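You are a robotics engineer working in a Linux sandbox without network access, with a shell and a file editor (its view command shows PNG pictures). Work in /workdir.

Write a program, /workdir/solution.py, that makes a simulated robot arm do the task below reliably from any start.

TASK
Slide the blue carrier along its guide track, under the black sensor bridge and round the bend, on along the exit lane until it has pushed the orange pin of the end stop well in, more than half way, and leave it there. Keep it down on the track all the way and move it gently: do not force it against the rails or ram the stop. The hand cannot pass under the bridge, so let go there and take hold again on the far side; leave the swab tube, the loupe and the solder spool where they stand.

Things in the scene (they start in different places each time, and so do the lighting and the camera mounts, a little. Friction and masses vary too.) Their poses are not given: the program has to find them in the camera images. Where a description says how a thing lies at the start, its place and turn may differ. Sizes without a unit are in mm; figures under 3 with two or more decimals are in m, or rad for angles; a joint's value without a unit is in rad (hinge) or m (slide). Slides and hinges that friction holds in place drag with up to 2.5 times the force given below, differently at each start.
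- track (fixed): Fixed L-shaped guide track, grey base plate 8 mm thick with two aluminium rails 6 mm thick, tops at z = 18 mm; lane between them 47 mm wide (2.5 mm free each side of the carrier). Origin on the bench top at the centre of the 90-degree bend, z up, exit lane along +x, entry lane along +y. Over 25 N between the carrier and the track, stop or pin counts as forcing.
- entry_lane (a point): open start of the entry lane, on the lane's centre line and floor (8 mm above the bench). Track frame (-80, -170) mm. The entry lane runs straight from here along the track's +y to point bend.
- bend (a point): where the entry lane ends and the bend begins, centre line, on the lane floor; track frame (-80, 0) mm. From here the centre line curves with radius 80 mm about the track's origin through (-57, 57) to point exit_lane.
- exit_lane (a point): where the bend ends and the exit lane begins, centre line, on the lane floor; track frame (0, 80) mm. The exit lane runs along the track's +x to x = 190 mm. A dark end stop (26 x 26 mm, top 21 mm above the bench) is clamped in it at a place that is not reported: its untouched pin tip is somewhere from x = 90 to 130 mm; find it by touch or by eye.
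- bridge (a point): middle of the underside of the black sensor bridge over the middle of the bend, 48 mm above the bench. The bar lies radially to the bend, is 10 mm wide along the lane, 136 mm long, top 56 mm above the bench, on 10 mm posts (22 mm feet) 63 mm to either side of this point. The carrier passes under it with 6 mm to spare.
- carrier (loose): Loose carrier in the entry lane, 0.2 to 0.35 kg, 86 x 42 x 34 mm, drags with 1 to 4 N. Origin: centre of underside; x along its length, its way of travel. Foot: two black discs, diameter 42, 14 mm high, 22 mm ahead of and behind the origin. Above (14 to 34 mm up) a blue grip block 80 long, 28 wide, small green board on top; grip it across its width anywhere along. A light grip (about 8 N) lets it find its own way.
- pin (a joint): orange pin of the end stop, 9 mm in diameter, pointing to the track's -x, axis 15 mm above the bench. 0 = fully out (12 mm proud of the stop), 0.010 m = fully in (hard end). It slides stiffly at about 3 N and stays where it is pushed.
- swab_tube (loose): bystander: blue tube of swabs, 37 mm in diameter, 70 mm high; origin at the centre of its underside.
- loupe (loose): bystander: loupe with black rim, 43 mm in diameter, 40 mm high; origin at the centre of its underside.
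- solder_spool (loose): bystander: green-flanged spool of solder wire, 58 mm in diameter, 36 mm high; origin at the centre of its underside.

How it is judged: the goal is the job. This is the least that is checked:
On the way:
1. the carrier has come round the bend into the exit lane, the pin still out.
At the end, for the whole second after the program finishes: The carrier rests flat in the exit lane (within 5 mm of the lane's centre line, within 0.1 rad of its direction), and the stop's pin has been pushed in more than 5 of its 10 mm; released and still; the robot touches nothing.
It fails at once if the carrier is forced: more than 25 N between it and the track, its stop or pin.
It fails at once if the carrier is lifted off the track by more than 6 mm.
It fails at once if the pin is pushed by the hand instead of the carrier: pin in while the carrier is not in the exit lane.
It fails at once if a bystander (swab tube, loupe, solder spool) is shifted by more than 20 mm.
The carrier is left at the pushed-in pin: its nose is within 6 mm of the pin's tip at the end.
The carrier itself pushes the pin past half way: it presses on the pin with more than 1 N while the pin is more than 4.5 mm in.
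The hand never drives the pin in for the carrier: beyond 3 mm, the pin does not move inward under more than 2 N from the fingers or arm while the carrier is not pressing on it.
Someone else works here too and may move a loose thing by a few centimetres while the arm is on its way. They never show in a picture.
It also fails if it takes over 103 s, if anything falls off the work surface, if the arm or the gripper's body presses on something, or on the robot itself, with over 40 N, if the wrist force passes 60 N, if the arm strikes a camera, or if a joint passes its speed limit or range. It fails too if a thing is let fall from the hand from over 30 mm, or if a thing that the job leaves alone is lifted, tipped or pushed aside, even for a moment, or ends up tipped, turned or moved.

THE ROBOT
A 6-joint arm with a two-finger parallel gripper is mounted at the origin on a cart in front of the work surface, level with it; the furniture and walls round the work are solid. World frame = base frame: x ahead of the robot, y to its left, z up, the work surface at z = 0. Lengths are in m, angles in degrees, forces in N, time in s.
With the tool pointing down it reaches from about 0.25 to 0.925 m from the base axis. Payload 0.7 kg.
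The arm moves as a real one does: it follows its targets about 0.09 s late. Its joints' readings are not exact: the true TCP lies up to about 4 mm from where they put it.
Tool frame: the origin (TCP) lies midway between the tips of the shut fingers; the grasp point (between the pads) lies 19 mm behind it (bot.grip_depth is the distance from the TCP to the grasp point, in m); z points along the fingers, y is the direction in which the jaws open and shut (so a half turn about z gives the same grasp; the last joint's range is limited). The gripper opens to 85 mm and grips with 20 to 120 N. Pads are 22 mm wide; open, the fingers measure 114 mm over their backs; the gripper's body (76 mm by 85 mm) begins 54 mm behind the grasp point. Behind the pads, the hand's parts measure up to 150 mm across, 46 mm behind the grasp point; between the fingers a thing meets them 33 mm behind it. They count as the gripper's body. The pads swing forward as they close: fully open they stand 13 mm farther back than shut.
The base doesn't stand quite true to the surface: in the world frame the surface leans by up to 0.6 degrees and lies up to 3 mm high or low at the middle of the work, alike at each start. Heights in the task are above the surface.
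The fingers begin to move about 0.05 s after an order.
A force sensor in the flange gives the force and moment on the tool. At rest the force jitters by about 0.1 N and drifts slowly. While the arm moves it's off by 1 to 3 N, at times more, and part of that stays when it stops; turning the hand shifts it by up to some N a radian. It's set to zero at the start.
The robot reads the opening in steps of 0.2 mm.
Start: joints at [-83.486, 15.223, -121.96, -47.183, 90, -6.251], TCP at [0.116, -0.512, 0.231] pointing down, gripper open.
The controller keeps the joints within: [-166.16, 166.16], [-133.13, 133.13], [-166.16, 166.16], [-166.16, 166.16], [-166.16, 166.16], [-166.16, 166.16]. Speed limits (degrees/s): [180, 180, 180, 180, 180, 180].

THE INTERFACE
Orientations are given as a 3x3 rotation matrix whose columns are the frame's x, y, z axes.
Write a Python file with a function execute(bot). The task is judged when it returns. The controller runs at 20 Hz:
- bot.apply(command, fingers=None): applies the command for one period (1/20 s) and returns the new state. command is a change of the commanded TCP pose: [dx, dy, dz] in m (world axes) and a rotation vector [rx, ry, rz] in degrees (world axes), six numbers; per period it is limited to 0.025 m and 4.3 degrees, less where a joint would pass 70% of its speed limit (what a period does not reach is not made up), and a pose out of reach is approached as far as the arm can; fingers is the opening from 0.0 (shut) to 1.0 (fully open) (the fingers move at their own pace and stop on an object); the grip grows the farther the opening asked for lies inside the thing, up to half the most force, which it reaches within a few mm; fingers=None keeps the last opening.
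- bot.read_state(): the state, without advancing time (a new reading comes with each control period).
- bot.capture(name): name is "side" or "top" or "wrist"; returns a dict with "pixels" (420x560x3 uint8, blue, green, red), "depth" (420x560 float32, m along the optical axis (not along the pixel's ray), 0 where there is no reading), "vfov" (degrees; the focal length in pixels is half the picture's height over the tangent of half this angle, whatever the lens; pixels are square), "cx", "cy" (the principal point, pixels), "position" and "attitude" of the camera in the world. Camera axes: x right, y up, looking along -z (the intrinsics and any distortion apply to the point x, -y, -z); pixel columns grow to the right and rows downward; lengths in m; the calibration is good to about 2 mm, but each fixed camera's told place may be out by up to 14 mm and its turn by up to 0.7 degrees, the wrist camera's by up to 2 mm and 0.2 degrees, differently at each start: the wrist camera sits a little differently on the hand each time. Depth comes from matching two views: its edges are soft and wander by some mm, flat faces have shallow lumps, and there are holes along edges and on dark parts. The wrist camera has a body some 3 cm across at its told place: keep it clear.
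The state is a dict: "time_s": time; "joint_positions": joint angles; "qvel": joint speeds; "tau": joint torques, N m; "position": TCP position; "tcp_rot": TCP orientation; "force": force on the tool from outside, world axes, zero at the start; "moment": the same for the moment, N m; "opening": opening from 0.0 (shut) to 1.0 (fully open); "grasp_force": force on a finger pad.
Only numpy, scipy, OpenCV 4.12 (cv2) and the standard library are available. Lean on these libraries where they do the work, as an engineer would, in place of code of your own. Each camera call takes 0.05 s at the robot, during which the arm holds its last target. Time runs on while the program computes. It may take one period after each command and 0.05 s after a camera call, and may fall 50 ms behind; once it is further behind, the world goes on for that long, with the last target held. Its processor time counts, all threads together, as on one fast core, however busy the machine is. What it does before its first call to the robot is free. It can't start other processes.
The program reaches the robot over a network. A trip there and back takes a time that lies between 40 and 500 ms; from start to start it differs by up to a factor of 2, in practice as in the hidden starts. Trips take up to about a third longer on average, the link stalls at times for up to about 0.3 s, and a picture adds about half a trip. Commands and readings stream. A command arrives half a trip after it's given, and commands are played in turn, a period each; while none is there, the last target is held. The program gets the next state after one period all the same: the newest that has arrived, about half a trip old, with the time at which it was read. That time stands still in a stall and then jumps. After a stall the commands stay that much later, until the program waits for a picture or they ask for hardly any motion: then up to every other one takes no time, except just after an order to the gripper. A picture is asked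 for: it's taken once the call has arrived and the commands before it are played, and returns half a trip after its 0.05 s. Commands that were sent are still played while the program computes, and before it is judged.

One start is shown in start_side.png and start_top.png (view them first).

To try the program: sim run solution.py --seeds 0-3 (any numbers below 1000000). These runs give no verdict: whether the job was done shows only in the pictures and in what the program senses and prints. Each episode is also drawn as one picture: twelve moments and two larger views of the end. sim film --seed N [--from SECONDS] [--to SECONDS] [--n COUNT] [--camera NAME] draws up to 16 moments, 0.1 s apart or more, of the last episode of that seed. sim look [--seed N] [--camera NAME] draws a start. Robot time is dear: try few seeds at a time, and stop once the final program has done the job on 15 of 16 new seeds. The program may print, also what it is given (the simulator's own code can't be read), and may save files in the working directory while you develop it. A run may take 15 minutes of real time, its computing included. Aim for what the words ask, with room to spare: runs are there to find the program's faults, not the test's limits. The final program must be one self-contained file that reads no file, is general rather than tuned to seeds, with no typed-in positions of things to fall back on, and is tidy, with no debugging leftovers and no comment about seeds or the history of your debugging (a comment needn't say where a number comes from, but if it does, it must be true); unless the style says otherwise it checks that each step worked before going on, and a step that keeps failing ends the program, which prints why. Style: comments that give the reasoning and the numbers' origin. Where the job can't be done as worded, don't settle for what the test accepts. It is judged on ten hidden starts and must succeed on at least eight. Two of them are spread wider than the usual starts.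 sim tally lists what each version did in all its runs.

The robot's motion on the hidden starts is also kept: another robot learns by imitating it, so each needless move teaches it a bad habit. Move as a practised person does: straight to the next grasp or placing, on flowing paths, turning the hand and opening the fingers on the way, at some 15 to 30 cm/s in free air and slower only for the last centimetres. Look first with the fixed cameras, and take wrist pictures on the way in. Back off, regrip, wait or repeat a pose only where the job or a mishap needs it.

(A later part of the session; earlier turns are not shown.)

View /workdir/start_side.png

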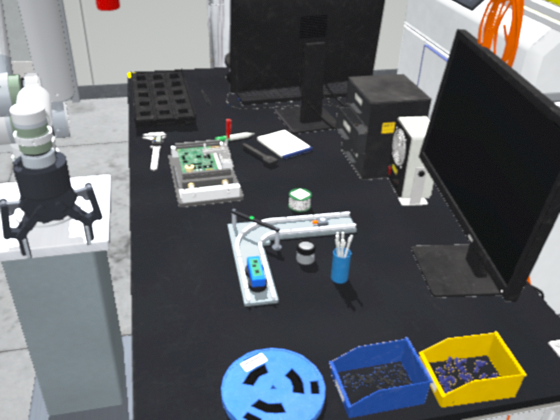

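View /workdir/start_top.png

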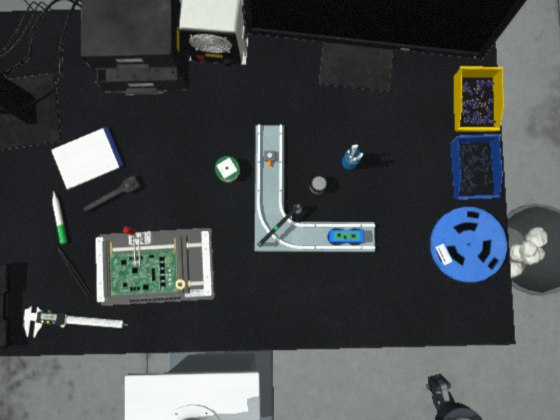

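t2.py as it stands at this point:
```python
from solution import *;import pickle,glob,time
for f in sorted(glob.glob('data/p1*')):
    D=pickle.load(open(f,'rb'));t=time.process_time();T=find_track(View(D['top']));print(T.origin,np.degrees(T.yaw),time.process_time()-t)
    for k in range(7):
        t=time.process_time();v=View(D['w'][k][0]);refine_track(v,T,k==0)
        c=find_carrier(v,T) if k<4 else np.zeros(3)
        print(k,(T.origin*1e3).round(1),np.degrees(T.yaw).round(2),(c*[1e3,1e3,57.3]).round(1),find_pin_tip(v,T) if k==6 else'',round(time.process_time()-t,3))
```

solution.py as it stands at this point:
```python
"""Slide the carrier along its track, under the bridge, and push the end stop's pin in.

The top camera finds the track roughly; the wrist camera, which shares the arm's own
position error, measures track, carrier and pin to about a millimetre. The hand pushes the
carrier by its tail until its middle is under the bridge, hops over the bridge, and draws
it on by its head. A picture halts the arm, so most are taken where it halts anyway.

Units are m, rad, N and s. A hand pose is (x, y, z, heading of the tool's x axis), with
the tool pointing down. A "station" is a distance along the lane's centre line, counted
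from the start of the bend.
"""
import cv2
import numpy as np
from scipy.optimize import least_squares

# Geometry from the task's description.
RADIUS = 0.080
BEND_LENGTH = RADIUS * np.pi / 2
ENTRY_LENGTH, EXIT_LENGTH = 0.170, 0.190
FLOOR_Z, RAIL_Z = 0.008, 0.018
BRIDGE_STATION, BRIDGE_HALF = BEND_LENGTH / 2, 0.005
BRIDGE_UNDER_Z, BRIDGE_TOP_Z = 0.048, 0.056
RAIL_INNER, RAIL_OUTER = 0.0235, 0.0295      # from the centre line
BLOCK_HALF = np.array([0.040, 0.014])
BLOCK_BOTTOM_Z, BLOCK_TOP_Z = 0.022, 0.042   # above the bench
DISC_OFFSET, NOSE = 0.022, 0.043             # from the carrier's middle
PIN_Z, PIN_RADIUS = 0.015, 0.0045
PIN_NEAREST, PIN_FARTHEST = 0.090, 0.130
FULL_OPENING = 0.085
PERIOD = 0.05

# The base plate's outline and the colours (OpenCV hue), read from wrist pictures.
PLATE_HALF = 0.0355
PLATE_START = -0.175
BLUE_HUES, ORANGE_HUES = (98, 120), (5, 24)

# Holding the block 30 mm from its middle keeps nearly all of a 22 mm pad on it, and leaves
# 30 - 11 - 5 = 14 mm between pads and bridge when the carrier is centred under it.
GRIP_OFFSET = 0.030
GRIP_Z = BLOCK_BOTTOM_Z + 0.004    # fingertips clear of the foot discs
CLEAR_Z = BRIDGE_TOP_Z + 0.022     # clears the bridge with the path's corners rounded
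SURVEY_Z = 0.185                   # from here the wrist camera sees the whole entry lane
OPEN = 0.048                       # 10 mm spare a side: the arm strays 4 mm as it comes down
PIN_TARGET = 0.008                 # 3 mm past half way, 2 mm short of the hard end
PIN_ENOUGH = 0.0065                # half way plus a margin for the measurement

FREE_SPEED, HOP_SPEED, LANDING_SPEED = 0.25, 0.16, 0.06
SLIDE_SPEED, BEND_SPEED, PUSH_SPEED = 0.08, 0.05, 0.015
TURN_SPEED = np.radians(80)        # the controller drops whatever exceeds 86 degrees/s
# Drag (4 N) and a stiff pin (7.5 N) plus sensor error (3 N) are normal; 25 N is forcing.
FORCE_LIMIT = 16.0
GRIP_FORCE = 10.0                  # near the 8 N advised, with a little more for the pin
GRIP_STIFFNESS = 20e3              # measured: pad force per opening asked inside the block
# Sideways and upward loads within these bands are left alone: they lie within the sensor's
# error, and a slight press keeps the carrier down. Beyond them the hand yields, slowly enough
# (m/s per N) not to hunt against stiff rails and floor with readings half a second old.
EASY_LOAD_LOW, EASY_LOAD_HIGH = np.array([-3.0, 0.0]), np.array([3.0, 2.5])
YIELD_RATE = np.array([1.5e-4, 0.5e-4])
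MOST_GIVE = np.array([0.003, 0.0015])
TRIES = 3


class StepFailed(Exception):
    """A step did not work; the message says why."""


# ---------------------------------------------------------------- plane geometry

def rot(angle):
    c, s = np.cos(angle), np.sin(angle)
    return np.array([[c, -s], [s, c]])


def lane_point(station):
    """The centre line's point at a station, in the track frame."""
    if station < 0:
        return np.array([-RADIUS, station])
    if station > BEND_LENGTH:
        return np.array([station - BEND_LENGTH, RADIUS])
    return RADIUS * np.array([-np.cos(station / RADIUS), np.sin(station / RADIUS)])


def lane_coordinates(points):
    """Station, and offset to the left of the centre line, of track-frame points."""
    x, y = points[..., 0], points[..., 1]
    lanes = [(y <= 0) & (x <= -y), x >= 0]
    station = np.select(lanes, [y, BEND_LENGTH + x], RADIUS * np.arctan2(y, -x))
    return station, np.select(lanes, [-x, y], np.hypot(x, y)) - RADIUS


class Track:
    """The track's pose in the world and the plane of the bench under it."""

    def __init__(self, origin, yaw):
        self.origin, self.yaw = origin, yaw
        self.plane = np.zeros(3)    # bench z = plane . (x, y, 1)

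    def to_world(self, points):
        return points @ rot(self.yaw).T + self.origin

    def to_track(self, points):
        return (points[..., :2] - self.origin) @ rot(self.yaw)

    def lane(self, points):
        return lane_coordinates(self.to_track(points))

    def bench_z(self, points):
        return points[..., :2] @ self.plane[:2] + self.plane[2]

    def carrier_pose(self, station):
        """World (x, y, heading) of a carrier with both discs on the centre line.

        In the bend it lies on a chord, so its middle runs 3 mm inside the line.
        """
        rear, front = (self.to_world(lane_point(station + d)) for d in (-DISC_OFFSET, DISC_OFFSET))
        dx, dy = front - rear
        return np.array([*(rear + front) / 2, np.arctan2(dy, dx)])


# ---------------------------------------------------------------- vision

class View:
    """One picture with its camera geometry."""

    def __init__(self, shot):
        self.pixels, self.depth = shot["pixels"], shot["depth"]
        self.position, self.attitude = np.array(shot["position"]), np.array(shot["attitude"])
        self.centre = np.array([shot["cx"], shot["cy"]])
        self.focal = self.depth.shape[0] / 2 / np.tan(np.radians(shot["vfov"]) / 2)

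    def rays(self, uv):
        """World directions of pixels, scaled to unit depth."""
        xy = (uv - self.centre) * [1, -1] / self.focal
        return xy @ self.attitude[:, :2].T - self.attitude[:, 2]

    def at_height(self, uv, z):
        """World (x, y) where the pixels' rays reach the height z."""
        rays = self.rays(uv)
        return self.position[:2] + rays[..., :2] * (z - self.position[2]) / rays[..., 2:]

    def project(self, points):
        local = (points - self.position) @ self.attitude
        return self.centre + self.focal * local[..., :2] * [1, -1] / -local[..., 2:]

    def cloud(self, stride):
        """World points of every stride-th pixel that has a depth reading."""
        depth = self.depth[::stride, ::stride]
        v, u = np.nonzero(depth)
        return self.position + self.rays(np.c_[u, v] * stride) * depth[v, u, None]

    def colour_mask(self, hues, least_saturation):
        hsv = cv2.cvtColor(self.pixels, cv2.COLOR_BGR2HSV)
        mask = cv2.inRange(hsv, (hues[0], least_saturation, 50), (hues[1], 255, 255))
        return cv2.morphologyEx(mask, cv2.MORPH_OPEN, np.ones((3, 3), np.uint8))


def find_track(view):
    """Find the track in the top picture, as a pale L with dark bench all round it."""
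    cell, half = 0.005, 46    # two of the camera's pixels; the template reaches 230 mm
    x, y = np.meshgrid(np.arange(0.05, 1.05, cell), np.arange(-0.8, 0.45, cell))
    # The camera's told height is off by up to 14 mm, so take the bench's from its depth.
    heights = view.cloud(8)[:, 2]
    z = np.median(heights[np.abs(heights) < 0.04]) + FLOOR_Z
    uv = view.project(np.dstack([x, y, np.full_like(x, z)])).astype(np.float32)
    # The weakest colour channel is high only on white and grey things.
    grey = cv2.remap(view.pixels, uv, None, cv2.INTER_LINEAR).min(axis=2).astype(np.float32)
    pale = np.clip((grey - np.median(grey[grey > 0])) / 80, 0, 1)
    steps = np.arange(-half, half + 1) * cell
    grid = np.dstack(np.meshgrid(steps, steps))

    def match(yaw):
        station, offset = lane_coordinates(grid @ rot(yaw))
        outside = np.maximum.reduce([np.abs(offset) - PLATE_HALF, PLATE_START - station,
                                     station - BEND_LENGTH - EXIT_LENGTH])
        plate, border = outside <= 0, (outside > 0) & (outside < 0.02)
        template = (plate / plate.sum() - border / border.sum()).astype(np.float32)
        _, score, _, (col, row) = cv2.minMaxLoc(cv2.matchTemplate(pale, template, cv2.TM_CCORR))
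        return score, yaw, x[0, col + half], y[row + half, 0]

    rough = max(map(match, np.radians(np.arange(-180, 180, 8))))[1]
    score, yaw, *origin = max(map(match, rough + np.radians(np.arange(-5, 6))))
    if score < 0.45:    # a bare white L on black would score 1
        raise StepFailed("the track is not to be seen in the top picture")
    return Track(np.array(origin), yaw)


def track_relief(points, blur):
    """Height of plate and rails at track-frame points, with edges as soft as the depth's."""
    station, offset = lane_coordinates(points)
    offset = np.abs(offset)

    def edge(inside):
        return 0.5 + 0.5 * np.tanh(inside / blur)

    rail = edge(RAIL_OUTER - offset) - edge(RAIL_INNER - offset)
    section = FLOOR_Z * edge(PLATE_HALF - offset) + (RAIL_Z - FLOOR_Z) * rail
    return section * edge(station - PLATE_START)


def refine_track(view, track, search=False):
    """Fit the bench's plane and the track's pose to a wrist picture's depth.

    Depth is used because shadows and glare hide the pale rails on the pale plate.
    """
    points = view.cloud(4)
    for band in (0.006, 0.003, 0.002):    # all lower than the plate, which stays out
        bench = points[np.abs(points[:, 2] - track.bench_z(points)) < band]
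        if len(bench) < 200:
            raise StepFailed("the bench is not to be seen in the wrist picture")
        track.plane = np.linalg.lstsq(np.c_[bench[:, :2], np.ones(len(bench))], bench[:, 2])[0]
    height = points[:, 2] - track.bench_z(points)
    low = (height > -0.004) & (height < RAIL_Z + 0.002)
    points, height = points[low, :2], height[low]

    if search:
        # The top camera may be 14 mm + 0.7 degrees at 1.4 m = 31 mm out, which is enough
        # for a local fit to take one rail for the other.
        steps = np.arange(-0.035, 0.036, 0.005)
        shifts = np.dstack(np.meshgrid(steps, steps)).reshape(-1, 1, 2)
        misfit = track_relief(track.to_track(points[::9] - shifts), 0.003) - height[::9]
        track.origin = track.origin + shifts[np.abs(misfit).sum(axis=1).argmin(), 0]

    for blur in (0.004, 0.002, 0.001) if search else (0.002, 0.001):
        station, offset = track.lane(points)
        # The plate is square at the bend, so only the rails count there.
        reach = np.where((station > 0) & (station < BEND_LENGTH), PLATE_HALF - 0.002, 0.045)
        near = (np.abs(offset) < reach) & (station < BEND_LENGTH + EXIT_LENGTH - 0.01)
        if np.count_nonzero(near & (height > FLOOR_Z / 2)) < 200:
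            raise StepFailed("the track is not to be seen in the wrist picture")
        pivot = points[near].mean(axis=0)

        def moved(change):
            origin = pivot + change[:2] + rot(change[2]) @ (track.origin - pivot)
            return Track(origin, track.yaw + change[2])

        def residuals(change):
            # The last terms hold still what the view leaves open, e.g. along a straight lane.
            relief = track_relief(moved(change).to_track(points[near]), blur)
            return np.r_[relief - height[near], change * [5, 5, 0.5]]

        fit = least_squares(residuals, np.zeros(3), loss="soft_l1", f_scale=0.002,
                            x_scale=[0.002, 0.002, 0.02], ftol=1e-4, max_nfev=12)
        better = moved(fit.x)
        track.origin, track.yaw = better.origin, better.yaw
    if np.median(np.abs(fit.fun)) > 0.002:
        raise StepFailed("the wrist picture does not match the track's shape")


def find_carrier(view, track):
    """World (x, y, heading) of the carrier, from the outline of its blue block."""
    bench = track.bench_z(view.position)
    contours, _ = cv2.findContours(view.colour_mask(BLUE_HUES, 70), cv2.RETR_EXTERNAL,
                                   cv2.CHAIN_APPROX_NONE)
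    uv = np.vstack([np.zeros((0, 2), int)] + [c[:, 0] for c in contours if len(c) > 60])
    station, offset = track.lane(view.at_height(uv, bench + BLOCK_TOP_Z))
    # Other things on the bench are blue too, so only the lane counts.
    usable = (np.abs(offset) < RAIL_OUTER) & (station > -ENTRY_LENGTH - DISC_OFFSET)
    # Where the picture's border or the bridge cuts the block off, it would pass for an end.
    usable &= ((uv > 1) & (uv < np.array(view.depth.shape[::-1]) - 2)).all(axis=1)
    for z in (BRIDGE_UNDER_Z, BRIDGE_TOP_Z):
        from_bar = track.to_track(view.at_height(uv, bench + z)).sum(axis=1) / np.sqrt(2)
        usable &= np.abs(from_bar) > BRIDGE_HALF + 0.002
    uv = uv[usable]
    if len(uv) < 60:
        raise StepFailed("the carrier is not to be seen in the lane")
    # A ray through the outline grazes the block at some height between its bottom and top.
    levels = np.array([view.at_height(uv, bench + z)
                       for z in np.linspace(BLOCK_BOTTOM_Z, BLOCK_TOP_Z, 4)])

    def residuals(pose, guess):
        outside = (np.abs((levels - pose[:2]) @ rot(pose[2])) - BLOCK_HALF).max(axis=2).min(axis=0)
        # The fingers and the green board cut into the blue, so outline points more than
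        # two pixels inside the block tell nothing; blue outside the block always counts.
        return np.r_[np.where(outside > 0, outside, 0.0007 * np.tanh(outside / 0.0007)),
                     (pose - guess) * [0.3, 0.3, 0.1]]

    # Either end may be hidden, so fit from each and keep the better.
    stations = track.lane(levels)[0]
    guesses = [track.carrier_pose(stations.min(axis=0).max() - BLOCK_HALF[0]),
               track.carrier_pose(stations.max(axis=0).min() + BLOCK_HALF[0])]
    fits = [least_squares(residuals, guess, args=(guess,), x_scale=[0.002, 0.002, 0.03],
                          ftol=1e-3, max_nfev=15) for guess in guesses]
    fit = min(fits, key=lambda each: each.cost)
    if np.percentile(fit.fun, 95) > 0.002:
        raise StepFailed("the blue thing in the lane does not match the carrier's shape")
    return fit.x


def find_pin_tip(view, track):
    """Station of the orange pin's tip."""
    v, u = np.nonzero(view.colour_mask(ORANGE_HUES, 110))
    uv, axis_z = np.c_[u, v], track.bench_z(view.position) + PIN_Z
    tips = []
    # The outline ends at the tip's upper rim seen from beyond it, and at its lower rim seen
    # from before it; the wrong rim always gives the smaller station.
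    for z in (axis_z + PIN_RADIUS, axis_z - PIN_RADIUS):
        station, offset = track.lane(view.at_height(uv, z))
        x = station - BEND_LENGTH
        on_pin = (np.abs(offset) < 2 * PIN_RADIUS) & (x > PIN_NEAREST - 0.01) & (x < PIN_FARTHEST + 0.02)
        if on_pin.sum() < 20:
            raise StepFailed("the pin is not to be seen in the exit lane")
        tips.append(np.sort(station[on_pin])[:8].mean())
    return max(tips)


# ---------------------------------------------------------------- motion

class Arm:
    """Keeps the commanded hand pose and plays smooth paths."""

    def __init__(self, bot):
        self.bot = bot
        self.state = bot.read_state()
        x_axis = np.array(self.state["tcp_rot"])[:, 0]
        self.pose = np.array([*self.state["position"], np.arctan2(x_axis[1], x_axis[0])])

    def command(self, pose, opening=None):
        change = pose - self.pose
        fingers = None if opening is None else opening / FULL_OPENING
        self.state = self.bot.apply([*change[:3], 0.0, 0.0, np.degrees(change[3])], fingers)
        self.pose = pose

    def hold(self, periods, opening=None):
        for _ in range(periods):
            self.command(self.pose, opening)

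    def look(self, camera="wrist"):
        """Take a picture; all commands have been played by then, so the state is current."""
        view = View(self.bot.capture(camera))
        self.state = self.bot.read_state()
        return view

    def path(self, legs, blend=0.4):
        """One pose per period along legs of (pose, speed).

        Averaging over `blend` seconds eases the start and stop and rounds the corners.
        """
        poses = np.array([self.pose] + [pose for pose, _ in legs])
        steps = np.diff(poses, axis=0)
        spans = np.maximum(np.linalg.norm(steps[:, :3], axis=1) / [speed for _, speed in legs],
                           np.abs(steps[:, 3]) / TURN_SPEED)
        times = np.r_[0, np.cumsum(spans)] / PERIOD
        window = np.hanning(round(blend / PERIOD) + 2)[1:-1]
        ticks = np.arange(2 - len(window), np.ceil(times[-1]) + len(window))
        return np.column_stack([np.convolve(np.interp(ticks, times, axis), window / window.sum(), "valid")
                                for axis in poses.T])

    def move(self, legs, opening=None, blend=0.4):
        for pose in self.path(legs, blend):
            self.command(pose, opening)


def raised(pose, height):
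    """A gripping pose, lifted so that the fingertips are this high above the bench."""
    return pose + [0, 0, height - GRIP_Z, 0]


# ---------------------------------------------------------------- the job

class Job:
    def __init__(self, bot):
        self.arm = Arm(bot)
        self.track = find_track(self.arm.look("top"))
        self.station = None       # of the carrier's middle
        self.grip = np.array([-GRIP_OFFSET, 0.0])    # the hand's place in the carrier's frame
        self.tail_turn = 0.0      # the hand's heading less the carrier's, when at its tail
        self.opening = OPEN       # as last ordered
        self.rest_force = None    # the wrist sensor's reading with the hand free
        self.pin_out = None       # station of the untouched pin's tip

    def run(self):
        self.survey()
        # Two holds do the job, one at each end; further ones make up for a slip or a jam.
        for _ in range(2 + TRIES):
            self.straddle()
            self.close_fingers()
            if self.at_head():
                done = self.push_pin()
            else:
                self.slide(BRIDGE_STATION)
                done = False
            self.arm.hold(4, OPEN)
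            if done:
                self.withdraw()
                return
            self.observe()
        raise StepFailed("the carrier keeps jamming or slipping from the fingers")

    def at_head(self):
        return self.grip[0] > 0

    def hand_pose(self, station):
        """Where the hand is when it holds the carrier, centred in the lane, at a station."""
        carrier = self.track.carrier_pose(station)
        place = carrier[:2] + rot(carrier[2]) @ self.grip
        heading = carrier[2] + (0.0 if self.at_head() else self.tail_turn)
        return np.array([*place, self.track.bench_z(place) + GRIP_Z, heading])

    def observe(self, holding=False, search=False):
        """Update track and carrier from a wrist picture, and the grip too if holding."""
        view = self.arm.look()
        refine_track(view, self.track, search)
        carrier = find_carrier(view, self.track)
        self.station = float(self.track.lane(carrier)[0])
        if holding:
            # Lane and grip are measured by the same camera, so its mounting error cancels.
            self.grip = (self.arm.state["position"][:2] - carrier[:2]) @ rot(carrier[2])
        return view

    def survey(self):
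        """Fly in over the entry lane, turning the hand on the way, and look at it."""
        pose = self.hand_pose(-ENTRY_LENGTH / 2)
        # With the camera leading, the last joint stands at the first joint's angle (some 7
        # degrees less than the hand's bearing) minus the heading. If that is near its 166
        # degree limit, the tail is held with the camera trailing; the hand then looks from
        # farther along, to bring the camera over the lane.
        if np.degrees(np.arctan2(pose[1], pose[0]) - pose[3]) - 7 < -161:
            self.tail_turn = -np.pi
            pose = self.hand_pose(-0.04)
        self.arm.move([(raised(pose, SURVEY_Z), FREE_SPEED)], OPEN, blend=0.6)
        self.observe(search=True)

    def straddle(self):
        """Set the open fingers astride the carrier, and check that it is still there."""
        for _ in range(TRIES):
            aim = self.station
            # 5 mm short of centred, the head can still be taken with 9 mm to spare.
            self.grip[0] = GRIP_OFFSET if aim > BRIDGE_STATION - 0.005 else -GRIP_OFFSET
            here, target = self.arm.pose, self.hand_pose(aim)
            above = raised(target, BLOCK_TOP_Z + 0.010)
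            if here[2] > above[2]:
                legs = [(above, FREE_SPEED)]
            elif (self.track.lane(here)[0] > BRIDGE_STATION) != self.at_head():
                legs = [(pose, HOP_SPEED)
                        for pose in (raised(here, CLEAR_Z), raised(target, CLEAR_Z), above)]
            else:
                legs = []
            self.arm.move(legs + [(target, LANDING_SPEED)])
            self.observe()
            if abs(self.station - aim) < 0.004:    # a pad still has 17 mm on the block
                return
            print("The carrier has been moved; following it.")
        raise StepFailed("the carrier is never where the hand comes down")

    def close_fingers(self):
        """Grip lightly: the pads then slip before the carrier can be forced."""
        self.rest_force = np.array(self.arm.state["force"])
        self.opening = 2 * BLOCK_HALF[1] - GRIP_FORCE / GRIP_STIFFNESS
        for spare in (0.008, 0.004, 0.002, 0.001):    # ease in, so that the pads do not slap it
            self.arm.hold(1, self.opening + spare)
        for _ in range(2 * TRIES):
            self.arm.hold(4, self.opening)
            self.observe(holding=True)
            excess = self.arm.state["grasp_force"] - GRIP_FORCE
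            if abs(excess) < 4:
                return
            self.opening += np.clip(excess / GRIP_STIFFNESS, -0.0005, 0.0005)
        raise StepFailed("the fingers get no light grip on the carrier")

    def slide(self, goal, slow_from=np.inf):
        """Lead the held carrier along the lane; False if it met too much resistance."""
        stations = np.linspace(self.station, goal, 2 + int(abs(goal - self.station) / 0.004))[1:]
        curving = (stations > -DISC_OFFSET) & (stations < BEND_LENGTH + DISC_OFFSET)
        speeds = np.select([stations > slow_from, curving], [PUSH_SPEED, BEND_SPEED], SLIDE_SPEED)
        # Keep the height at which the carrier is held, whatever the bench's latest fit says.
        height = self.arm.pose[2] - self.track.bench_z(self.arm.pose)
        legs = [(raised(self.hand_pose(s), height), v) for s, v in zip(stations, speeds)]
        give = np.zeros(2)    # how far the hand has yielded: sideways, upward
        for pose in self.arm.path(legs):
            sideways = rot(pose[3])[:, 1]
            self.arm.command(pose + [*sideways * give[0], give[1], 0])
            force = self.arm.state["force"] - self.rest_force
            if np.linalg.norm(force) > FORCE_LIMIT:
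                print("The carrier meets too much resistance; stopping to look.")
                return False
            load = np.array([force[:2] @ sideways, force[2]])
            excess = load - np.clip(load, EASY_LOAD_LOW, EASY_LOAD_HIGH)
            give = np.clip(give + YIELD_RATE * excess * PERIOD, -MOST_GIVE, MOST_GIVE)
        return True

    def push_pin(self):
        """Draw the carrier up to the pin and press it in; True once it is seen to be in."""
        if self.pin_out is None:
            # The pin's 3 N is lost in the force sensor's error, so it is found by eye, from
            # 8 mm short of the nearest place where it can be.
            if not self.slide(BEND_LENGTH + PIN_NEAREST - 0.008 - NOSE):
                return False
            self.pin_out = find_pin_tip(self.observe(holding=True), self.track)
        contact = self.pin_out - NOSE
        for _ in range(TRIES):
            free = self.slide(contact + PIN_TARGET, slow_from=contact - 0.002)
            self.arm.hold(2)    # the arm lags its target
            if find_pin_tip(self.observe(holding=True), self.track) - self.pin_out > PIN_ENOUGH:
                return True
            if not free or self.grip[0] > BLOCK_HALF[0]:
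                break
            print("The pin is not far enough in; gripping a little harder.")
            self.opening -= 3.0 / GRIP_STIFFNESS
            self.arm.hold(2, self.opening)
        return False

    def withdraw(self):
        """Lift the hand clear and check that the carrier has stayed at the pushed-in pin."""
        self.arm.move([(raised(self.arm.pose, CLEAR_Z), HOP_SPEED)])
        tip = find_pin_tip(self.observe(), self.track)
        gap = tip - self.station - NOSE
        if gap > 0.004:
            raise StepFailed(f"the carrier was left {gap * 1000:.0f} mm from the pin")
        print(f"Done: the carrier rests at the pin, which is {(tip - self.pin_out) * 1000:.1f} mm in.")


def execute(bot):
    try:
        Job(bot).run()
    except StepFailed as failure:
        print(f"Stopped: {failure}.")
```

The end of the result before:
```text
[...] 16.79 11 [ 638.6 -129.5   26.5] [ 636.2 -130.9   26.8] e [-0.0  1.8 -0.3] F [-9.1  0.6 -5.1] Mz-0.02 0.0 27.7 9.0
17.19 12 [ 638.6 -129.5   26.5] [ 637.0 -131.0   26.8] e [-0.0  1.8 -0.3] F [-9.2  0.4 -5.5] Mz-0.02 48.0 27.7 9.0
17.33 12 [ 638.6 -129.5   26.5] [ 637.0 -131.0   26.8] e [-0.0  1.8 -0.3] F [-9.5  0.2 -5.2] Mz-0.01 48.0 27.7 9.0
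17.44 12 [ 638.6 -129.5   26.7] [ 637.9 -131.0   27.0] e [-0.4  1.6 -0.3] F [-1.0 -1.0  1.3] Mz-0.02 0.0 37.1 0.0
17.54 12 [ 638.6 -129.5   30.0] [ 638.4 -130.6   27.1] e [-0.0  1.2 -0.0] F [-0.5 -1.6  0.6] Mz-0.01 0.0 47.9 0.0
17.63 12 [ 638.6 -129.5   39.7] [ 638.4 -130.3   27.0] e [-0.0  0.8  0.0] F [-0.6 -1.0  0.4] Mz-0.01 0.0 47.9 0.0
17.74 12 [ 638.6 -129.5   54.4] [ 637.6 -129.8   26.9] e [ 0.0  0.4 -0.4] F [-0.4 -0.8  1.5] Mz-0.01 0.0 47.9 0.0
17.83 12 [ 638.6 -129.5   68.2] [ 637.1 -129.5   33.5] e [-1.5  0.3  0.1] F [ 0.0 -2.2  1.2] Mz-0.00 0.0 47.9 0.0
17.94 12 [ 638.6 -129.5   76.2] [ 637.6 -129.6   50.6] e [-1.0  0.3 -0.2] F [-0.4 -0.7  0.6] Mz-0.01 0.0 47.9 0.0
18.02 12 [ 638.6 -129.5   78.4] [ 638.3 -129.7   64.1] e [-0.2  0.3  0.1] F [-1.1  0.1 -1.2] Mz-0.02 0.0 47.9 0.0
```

```bash
cd /workdir; cat > t3.py <<'E'
from solution import *;import pickle,sys
O=[]
for f in sys.argv[1:]:
    s0,L,P=pickle.load(open(f,'rb'));T=find_track(View(P[0][0]));row=[]
    for k,(p,s) in enumerate(P[1:]):
        v=View(p);refine_track(v,T,k==0)
        if k>=len(P)-4:
            tip=find_pin_tip(v,T)-BEND_LENGTH;nose=T.lane(find_carrier(v,T))[0]+NOSE-BEND_LENGTH
            if not row:t0=tip
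            X,Y=np.meshgrid(t0+np.arange(-250,300)*1e-4,.08-np.arange(-160,160)*1e-4);W=T.to_world(np.dstack([X,Y]))
            im=cv2.remap(v.pixels,v.project(np.dstack([W,T.bench_z(W)+.0195])).astype('f4'),None,cv2.INTER_LINEAR)
            im=(255*(im/255)**.6).astype('u1')
            for x,c in((tip,(0,0,255)),(nose,(0,255,0)),(t0+.012,(255,255,0))):
                u=int((x-t0)*1e4+250);im[::4,u]=c
            row.append(im);print(round((tip-t0)*1e3,1),round((nose-t0)*1e3,1),end=' | ')
    print();O.append(np.hstack(row))
cv2.imwrite('m.png',np.vstack(O))
E
python3 t3.py data/r_375237.pkl
```

View /workdir/m.png

```text
0.0 -20.6 | 7.6 6.7 | 7.5 6.9 |
```

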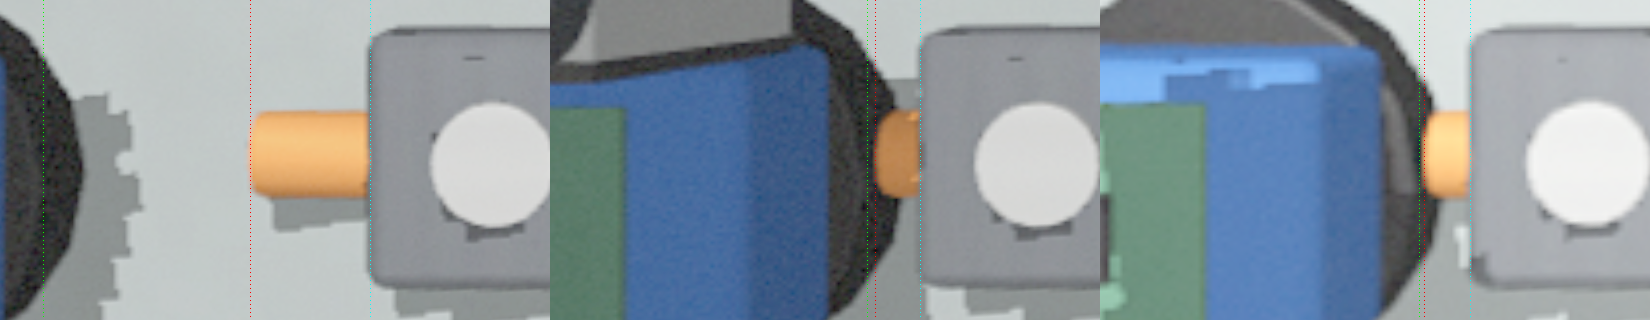

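```bash
cd /workdir; python3 - <<'E'
s=open('solution.py').read()
a=s.index("    def slide(self");b=s.index("    def withdraw")
s=s[:a]+'''    def slide(self, goal, slow_from=np.inf):
        """Lead the held carrier along the lane; False if it met too much resistance.

        Joint friction pulls the arm up to 2 mm off its path, which would press the carrier
        on the floor or a rail, so a trim is added to the path as it is played.
        """
        stations = np.linspace(self.station, goal, 2 + int(abs(goal - self.station) / 0.003))[1:]
        starting = stations < self.station + 0.012    # gives the trim time to settle
        curving = (stations > -DISC_OFFSET) & (stations < BEND_LENGTH + DISC_OFFSET)
        speeds = np.select([stations > slow_from, starting, curving],
                           [PUSH_SPEED, START_SPEED, BEND_SPEED], SLIDE_SPEED)

        def offset(pose):
            return np.array([*rot(pose[3])[:, 1] * self.trim[0], self.trim[1], 0])

        start = self.arm.pose - offset(self.arm.pose)
        # Keep the height at which the carrier is held, whatever the bench's latest fit says.
        height = start[2] - self.track.bench_z(start)
        path = smooth_path(start, [(raised(self.hand_pose(s), height), v) for s, v in zip(stations, speeds)])
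        # When the slide leads towards the base, the shoulder reverses after the descent and
        # its friction leaves the hand about 1 mm low, sooner than any reading can tell.
        radii = np.hypot(path[:, 0], path[:, 1])
        lifts = 0.0009 * np.clip((radii[0] - np.minimum.accumulate(radii)) / 0.008, 0, 1)
        trims = []
        for pose, lift in zip(path, np.diff(lifts, prepend=0)):
            self.trim = self.trim + [0, lift]
            trims.append(self.trim)
            self.arm.command(pose + offset(pose))
            force = self.arm.state["force"] - self.rest_force
            if np.linalg.norm(force) > FORCE_LIMIT:
                print("The carrier meets too much resistance; stopping to look.")
                return False
            # The reading is old. Correcting the trim that was in force at its place on the
            # path, not the present one, keeps the network's delay from causing overshoot.
            errors = self.arm.state["position"] - [0, 0, self.rest_error] - path[:len(trims), :3]
            then = np.linalg.norm(errors[:, :2], axis=1).argmin()
            axes = np.array([[*rot(path[then, 3])[:, 1], 0], [0, 0, 1]])
            load = axes @ force
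            excess = load - np.clip(load, EASY_LOAD_LOW, EASY_LOAD_HIGH)
            wanted = (trims[then] + [0, lifts[len(trims) - 1] - lifts[then]]
                      + excess / ARM_STIFFNESS - PATH_TRUST * (axes @ errors[then]))
            self.trim = np.clip(self.trim + 0.25 * (wanted - self.trim), -MOST_TRIM, MOST_TRIM)
        return True

    def push_pin(self):
        """Draw the carrier up to the pin and press it in; True once it is seen to be in."""
        if self.pin_out is None:
            # The pin's 3 N is lost in the force sensor's error, so it is found by eye, from
            # 8 mm short of the nearest place where it can be.
            if not self.slide(BEND_LENGTH + PIN_NEAREST - 0.008 - NOSE):
                return False
            self.pin_out = find_pin_tip(self.observe(holding=True), self.track)
        contact = self.pin_out - NOSE
        goal = contact + PIN_TARGET
        for _ in range(TRIES):
            free = self.slide(goal, slow_from=contact - 0.003)
            self.arm.hold(2)    # the arm lags its target
            travel = find_pin_tip(self.observe(holding=True), self.track) - self.pin_out
            if travel > PIN_ENOUGH:
                return True
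            if not free or self.grip[0] > BLOCK_HALF[0]:
                break
            # Either the pads slipped or the arm gave under the load; allow for both.
            print("The pin is not far enough in; pushing again.")
            self.opening -= 2.0 / GRIP_STIFFNESS
            goal += 0.001
            self.arm.hold(2, self.opening)
        return False

'''+s[b:]
a=s.index("    def path(self");b=s.index("def raised")
s=s[:a]+'''    def move(self, legs, opening=None, blend=0.4):
        for pose in smooth_path(self.pose, legs, blend):
            self.command(pose, opening)


def smooth_path(start, legs, blend=0.4):
    """One pose per period along legs of (pose, speed).

    Averaging over `blend` seconds eases the start and stop and rounds the corners.
    """
    poses = np.array([start] + [pose for pose, _ in legs])
    steps = np.diff(poses, axis=0)
    spans = np.maximum(np.linalg.norm(steps[:, :3], axis=1) / [speed for _, speed in legs],
                       np.abs(steps[:, 3]) / TURN_SPEED)
    times = np.r_[0, np.cumsum(spans)] / PERIOD
    window = np.hanning(round(blend / PERIOD) + 2)[1:-1]
    ticks = np.arange(2 - len(window), np.ceil(times[-1]) + len(window))
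    return np.column_stack([np.convolve(np.interp(ticks, times, axis), window / window.sum(), "valid")
                            for axis in poses.T])


'''+s[b:]
a=s.index("# Sideways and upward loads");b=s.index("TRIES = 3")
s=s[:a]+'''ARM_STIFFNESS = 10e3               # measured 6 to 10 N/mm; the stiffer figure errs on the calm side
# The pairs below are (sideways, upward). Loads within the easy band are left alone: they lie
# within the sensor's error, and a slight press keeps the carrier down.
EASY_LOAD_LOW, EASY_LOAD_HIGH = np.array([-2.0, 0.5]), np.array([2.0, 2.5])
PATH_TRUST = np.array([0.7, 0.4])     # share of a path error corrected: touch outweighs sight
MOST_TRIM = np.array([0.004, 0.0025])    # even in error, far from lifting the carrier 6 mm
'''+s[b:]
s=s.replace('''        self.pin_out = None ''','''        self.rest_error = None    # the height read less the height commanded, likewise
        self.trim = None          # (sideways, upward) correction of the path during a hold
        self.pin_out = None ''')
s=s.replace('''        self.rest_force = np.array(self.arm.state["force"])
''','''        self.rest_force = np.array(self.arm.state["force"])
        self.rest_error = self.arm.state["position"][2] - self.arm.pose[2]
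        self.trim = np.zeros(2)
''')
open('solution.py','w').write(s)
h=open('harness.py').read()
h+='''
_sl=Job.slide
def _s(self,*a,**k):
    n=len(self.arm.bot.log);z0=self.arm.state['position'][2]-self.track.bench_z(self.arm.pose);r=_sl(self,*a,**k);S=[l[2] for l in self.arm.bot.log[n:]]
    F=np.array([(s['force']-self.rest_force)@s['tcp_rot']*[-1,1,-1] for s in S]);z=np.array([s['position'][2]-self.track.bench_z(s['position'])-z0 for s in S])*1e3
    print('   slide Fmin',F.min(0).round(1),'mean',F.mean(0).round(1),'max',F.max(0).round(1),'dz %.1f %.1f'%(z.min(),z.max()),'trim',(self.trim*1e3).round(1));return r
Job.slide=_s
'''
open('harness.py','w').write(h)
E
cat solution.py harness.py > dev.py; sim run dev.py --seeds 0-3
```

```text
seed 0: stopped at 5.12 s: the program stopped with an error, or used up its computing time (5.12 s, 0.06 s of it while the program computed)
  peaks (forces smoothed over 0.04 s; joint_speed as a share of its limit): {'wrist_N': 2.07, 'joint_speed': 0.34}
  printed:
    Traceback (most recent call last):
      File "/workdir/dev.py", line 567, in execute
        try:_execute(b)
            ~~~~~~~~^^^
      File "/workdir/dev.py", line 546, in execute
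        Job(bot).run()
        ~~~~~~~~~~~~^^
      File "/workdir/dev.py", line 383, in run
        self.slide(BRIDGE_STATION)
        ~~~~~~~~~~^^^^^^^^^^^^^^^^
      File "/workdir/dev.py", line 573, in _s
        n=len(self.arm.bot.log);z0=self.arm.state['position'][2]-self.track.bench_z(self.arm.pose);r=_sl(self,*a,**k);S=[l[2] for l in self.arm.bot.log[n:]]
                                                                                                     ~~~^^^^^^^^^^^^^
      File "/workdir/dev.py", line 475, in slide
        [PUSH_SPEED, START_SPEED, BEND_SPEED], SLIDE_SPEED)
                     ^^^^^^^^^^^
    NameError: name 'START_SPEED' is not defined. Did you mean: 'TURN_SPEED'?
    t2.88 {'search': True} o [ 466.4 -189.8] yaw -10.38 st -83.9 grip [-30.   0.] bz -0.3 err [-0.8 -0.5  1. ] op 47.9 gf 0.0 cpu 0.11
    t4.48 {} o [ 466.9 -190.1] yaw -10.47 st -83.8 grip [-30.   0.] bz 0.3 err [ 0.4 -0.4  0.6] op 47.9 gf 0.0 cpu 0.06
    t5.08 {'holding': True} o [ 466.5 -192. ] yaw -10.42 st -81.9 grip [-30.2  -0.3] bz 0.3 err [ 0.1 -0.4  0.6] op 27.7 gf 8.1 cpu 0.06
    data/r_392145.pkl
seed 1: stopped at 5.55 s: the program stopped with an error, or used up its computing time (5.55 s, 0.05 s of it while the program computed)
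  peaks (forces smoothed over 0.04 s; joint_speed as a share of its limit): {'wrist_N': 2.09, 'joint_speed': 0.34}
  printed:
    Traceback (most recent call last):
      File "/workdir/dev.py", line 567, in execute
        try:_execute(b)
            ~~~~~~~~^^^
      File "/workdir/dev.py", line 546, in execute
        Job(bot).run()
        ~~~~~~~~~~~~^^
      File "/workdir/dev.py", line 383, in run
        self.slide(BRIDGE_STATION)
        ~~~~~~~~~~^^^^^^^^^^^^^^^^
      File "/workdir/dev.py", line 573, in _s
        n=len(self.arm.bot.log);z0=self.arm.state['position'][2]-self.track.bench_z(self.arm.pose);r=_sl(self,*a,**k);S=[l[2] for l in self.arm.bot.log[n:]]
                                                                                                     ~~~^^^^^^^^^^^^^
      File "/workdir/dev.py", line 475, in slide
        [PUSH_SPEED, START_SPEED, BEND_SPEED], SLIDE_SPEED)
                     ^^^^^^^^^^^
    NameError: name 'START_SPEED' is not defined. Did you mean: 'TURN_SPEED'?
    t3.23 {'search': True} o [ 558.4 -236.3] yaw 16.34 st -100.4 grip [-30.   0.] bz -1.2 err [-0.6 -1.   1.5] op 47.9 gf 0.0 cpu 0.09
    t4.88 {} o [ 558.4 -237. ] yaw 16.21 st -99.6 grip [-30.   0.] bz -0.8 err [ 0.1 -0.2  0.6] op 47.9 gf 0.0 cpu 0.07
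    t5.50 {'holding': True} o [ 558.3 -236.5] yaw 16.22 st -100.1 grip [-30.7  -2. ] bz -0.8 err [ 0.2 -0.5  0.7] op 27.7 gf 9.1 cpu 0.05
    data/r_382057.pkl
seed 2: stopped at 5.26 s: the program stopped with an error, or used up its computing time (5.26 s, 0.06 s of it while the program computed)
  peaks (forces smoothed over 0.04 s; joint_speed as a share of its limit): {'wrist_N': 2.41, 'joint_speed': 0.31}
  printed:
    Traceback (most recent call last):
      File "/workdir/dev.py", line 567, in execute
        try:_execute(b)
            ~~~~~~~~^^^
      File "/workdir/dev.py", line 546, in execute
        Job(bot).run()
        ~~~~~~~~~~~~^^
      File "/workdir/dev.py", line 383, in run
        self.slide(BRIDGE_STATION)
        ~~~~~~~~~~^^^^^^^^^^^^^^^^
      File "/workdir/dev.py", line 573, in _s
        n=len(self.arm.bot.log);z0=self.arm.state['position'][2]-self.track.bench_z(self.arm.pose);r=_sl(self,*a,**k);S=[l[2] for l in self.arm.bot.log[n:]]
                                                                                                     ~~~^^^^^^^^^^^^^
      File "/workdir/dev.py", line 475, in slide
        [PUSH_SPEED, START_SPEED, BEND_SPEED], SLIDE_SPEED)
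                     ^^^^^^^^^^^
    NameError: name 'START_SPEED' is not defined. Did you mean: 'TURN_SPEED'?
    t2.99 {'search': True} o [ 532.6 -194.9] yaw -8.50 st -89.0 grip [-30.   0.] bz -0.9 err [-0.6 -0.8  1.2] op 47.9 gf 0.0 cpu 0.10
    t4.58 {} o [ 532.3 -195.3] yaw -8.50 st -89.6 grip [-30.   0.] bz -0.6 err [ 0.3 -0.4  0.6] op 47.9 gf 0.0 cpu 0.04
    t5.21 {'holding': True} o [ 532.3 -195.4] yaw -8.54 st -89.7 grip [-29.1  -0.7] bz -0.6 err [ 0.1 -0.4  0.6] op 27.7 gf 8.5 cpu 0.04
    data/r_375237.pkl
seed 3: stopped at 5.43 s: the program stopped with an error, or used up its computing time (5.43 s, 0.05 s of it while the program computed)
  peaks (forces smoothed over 0.04 s; joint_speed as a share of its limit): {'wrist_N': 2.19, 'joint_speed': 0.33}
  printed:
    Traceback (most recent call last):
      File "/workdir/dev.py", line 567, in execute
        try:_execute(b)
            ~~~~~~~~^^^
      File "/workdir/dev.py", line 546, in execute
        Job(bot).run()
        ~~~~~~~~~~~~^^
      File "/workdir/dev.py", line 383, in run
        self.slide(BRIDGE_STATION)
        ~~~~~~~~~~^^^^^^^^^^^^^^^^
      File "/workdir/dev.py", line 573, in _s
        n=len(self.arm.bot.log);z0=self.arm.state['position'][2]-self.track.bench_z(self.arm.pose);r=_sl(self,*a,**k);S=[l[2] for l in self.arm.bot.log[n:]]
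                                                                                                     ~~~^^^^^^^^^^^^^
      File "/workdir/dev.py", line 475, in slide
        [PUSH_SPEED, START_SPEED, BEND_SPEED], SLIDE_SPEED)
                     ^^^^^^^^^^^
    NameError: name 'START_SPEED' is not defined. Did you mean: 'TURN_SPEED'?
    t3.13 {'search': True} o [ 487.1 -152.4] yaw 5.72 st -98.5 grip [-30.   0.] bz -0.5 err [-0.7 -0.6  1. ] op 47.9 gf 0.0 cpu 0.09
    t4.74 {} o [ 487.6 -153.3] yaw 5.62 st -98.7 grip [-30.   0.] bz 0.2 err [0.9 0.5 0.7] op 47.9 gf 0.0 cpu 0.04
    t5.36 {'holding': True} o [ 487.6 -153.6] yaw 5.58 st -98.6 grip [-29.2  -0.7] bz 0.2 err [ 0.2 -0.2  0.6] op 27.7 gf 8.3 cpu 0.04
    data/r_389575.pkl
seed 0 drawn, picture: /workdir/pics/film_12_0.png
seed 1 drawn, picture: /workdir/pics/film_12_1.png
seed 2 drawn, picture: /workdir/pics/film_12_2.png
seed 3 drawn, picture: /workdir/pics/film_12_3.png
4 run
```

```bash
cd /workdir; python3 - <<'E'
s=open('solution.py').read()
s=s.replace("SLIDE_SPEED, BEND_SPEED, PUSH_SPEED = 0.08, 0.05, 0.015","SLIDE_SPEED, BEND_SPEED, START_SPEED, PUSH_SPEED = 0.07, 0.05, 0.03, 0.015")
s=s.replace('''        pivot = points[near].mean(axis=0)
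''','''        pivot = points[near].mean(axis=0)
        # A close view of a straight stretch says nothing about the shift along it.
        in_bend = near & (np.abs(station - BRIDGE_STATION) < 0.035)
        straight_only = not search and in_bend.sum() < 500
        along = rot(track.carrier_pose(np.median(station[near]))[2])[:, 0]
''')
s=s.replace('''            # The last terms hold still what the view leaves open, e.g. along a straight lane.
''','''            # The last terms hold still whatever the view leaves open.
''').replace("change * [5, 5, 0.5]]","change * [5, 5, 0.5],\n                         100 * straight_only * (change[:2] @ along)]")
open('solution.py','w').write(s)
E
python3 t2.py; cat solution.py harness.py > dev.py; sim run dev.py --seeds 1-2
```

```text
[ 0.545 -0.19 ] -10.000000000000002 0.060292972999999916
0 [ 532.5 -194.6] -8.45 [ 440.  -271.9   81.5]  0.073
1 [ 532.6 -194.7] -8.51 [ 439.9 -272.    81.4]  0.028
2 [ 532.2 -194.4] -8.33 [ 439.6 -272.4   81.5]  0.035
3 [ 532.2 -195.5] -8.35 [ 439.4 -272.2   81.3]  0.038
4 [ 530.3 -195. ] -8.32 [0. 0. 0.]  0.028
5 [ 530.4 -195.4] -8.5 [0. 0. 0.]  0.026
6 [ 530.6 -193.7] -8.52 [0. 0. 0.] 0.22676722068483768 0.03
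[ 0.49  -0.165] 5.0 0.074341942
0 [ 487.  -150.6] 5.69 [ 416.8 -259.7   95.4]  0.113
1 [ 487.2 -150.7] 5.6 [ 416.5 -258.2   95.7]  0.049
2 [ 487.1 -150.6] 5.69 [ 416.8 -259.8   95.5]  0.055
3 [ 487.4 -150.7] 5.63 [ 416.6 -259.5   95.3]  0.042
4 [ 486.5 -151.9] 5.67 [0. 0. 0.]  0.039
5 [ 486.6 -152.3] 5.51 [0. 0. 0.]  0.027
6 [ 486.7 -152. ] 5.61 [0. 0. 0.] 0.24537103856480363 0.033
seed 1: ran (19.42 s, 0.13 s of it while the program computed)
  peaks (forces smoothed over 0.04 s; joint_speed as a share of its limit): {'wrist_N': 15.47, 'joint_speed': 0.34}
  printed:
    t3.29 {'search': True} o [ 558.4 -236.6] yaw 16.34 st -100.2 grip [-30.   0.] bz -1.2 err [-0.5 -1.   1.5] op 47.9 gf 0.0 cpu 0.14
    t4.96 {} o [ 558.4 -236.8] yaw 16.21 st -99.9 grip [-30.   0.] bz -0.8 err [ 0.1 -0.3  0.6] op 47.9 gf 0.0 cpu 0.05
    t5.59 {'holding': True} o [ 558.5 -236.8] yaw 16.15 st -99.9 grip [-30.7  -2. ] bz -0.8 err [ 0.2 -0.4  0.7] op 27.7 gf 9.3 cpu 0.06
       slide Fmin [-1.2 -8.  -1.4] mean [ 1.2 -1.8  5.7] max [ 3.1  1.  11.6] dz -0.0 0.2 trim [-1.5  2.5]
    t9.43 {} o [ 557.3 -235.1] yaw 15.81 st 60.7 grip [-30.7  -2. ] bz -0.2 err [-0.8 -1.2 -1.1] op 47.9 gf 0.0 cpu 0.04
    t11.30 {} o [ 557.9 -235.5] yaw 16.13 st 59.1 grip [30. -2.] bz -0.0 err [1.  0.  0.7] op 47.9 gf 0.0 cpu 0.04
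    t11.94 {'holding': True} o [ 557.8 -235.5] yaw 16.06 st 58.7 grip [32.8 -1.7] bz -0.0 err [0.5 0.2 0.6] op 27.7 gf 12.5 cpu 0.06
       slide Fmin [-4.3 -0.9 -3. ] mean [-1.   1.   1.4] max [2.2 3.4 9.8] dz -0.1 0.2 trim [0.7 0.3]
    t14.76 {'holding': True} o [ 557.6 -234.3] yaw 16.19 st 164.2 grip [33.1 -2.1] bz 0.0 err [-0.1 -0.   0.4] op 27.7 gf 12.3 cpu 0.05
       slide Fmin [-3.   0.  -2.7] mean [-0.1  1.6  0.6] max [5.2 3.  6.2] dz -0.2 0.2 trim [0.4 0.2]
    t16.93 {'holding': True} o [ 557.3 -234.1] yaw 16.04 st 202.2 grip [33.1 -2. ] bz 0.0 err [-0.9 -0.7  0.2] op 27.7 gf 12.8 cpu 0.03
    t18.07 {} o [ 557.7 -234.5] yaw 16.21 st 202.0 grip [33.1 -2. ] bz -0.1 err [ 0.1 -0.1  0.7] op 47.9 gf 0.0 cpu 0.04
    Done: the carrier rests at the pin, which is 8.0 mm in.
    data/r_382057.pkl
seed 2: ran (18.74 s, 0.12 s of it while the program computed)
  peaks (forces smoothed over 0.04 s; joint_speed as a share of its limit): {'wrist_N': 11.74, 'joint_speed': 0.31}
  printed:
    t2.99 {'search': True} o [ 532.6 -194.9] yaw -8.50 st -89.0 grip [-30.   0.] bz -0.9 err [-0.6 -0.8  1.2] op 47.9 gf 0.0 cpu 0.11
    t4.58 {} o [ 532.4 -194.9] yaw -8.51 st -90.1 grip [-30.   0.] bz -0.6 err [ 0.3 -0.4  0.6] op 47.9 gf 0.0 cpu 0.06
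    t5.21 {'holding': True} o [ 532.4 -194.9] yaw -8.55 st -90.2 grip [-29.1  -0.7] bz -0.6 err [ 0.1 -0.4  0.6] op 27.7 gf 8.5 cpu 0.07
       slide Fmin [-0.9 -3.8 -0.1] mean [ 3.1 -0.1  5.4] max [6.5 2.9 9.9] dz -0.1 0.0 trim [-1.9  2.5]
    t8.92 {} o [ 530.4 -194.9] yaw -8.80 st 61.8 grip [-29.1  -0.7] bz 0.0 err [-2.7 -0.3 -1.8] op 47.9 gf 0.0 cpu 0.07
    t10.83 {} o [ 530.8 -195.3] yaw -8.55 st 60.2 grip [30.  -0.7] bz 0.1 err [0.6 0.1 0.6] op 47.9 gf 0.0 cpu 0.04
    t11.44 {'holding': True} o [ 530.6 -195.2] yaw -8.65 st 59.8 grip [32.9 -0.4] bz 0.0 err [0.8 0.1 0.7] op 27.7 gf 9.1 cpu 0.05
       slide Fmin [-0.4 -1.9 -1. ] mean [ 0.9 -0.   1.9] max [2.7 1.5 8.2] dz -0.3 0.0 trim [ 1.3 -0. ]
    t14.23 {'holding': True} o [ 531.  -193.7] yaw -8.56 st 164.6 grip [33.1 -0.6] bz -0.1 err [0.1 0.1 0.5] op 27.7 gf 9.3 cpu 0.05
       slide Fmin [ 0.  -0.8  0.3] mean [ 3.6 -0.   3.5] max [8.6 1.  8.3] dz -0.1 0.0 trim [0.3 0.8]
    t16.13 {'holding': True} o [ 531.  -193.8] yaw -8.53 st 190.0 grip [33.  -0.6] bz -0.1 err [-1.5  0.1 -0.3] op 27.7 gf 9.4 cpu 0.05
    t17.33 {} o [ 531.  -193.9] yaw -8.52 st 190.1 grip [33.  -0.6] bz -0.1 err [ 0.2 -0.4  0.8] op 47.9 gf 0.0 cpu 0.04
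    Done: the carrier rests at the pin, which is 7.3 mm in.
    data/r_375237.pkl
seed 1 drawn, picture: /workdir/pics/film_14_1.png
seed 2 drawn, picture: /workdir/pics/film_14_2.png
2 run
```

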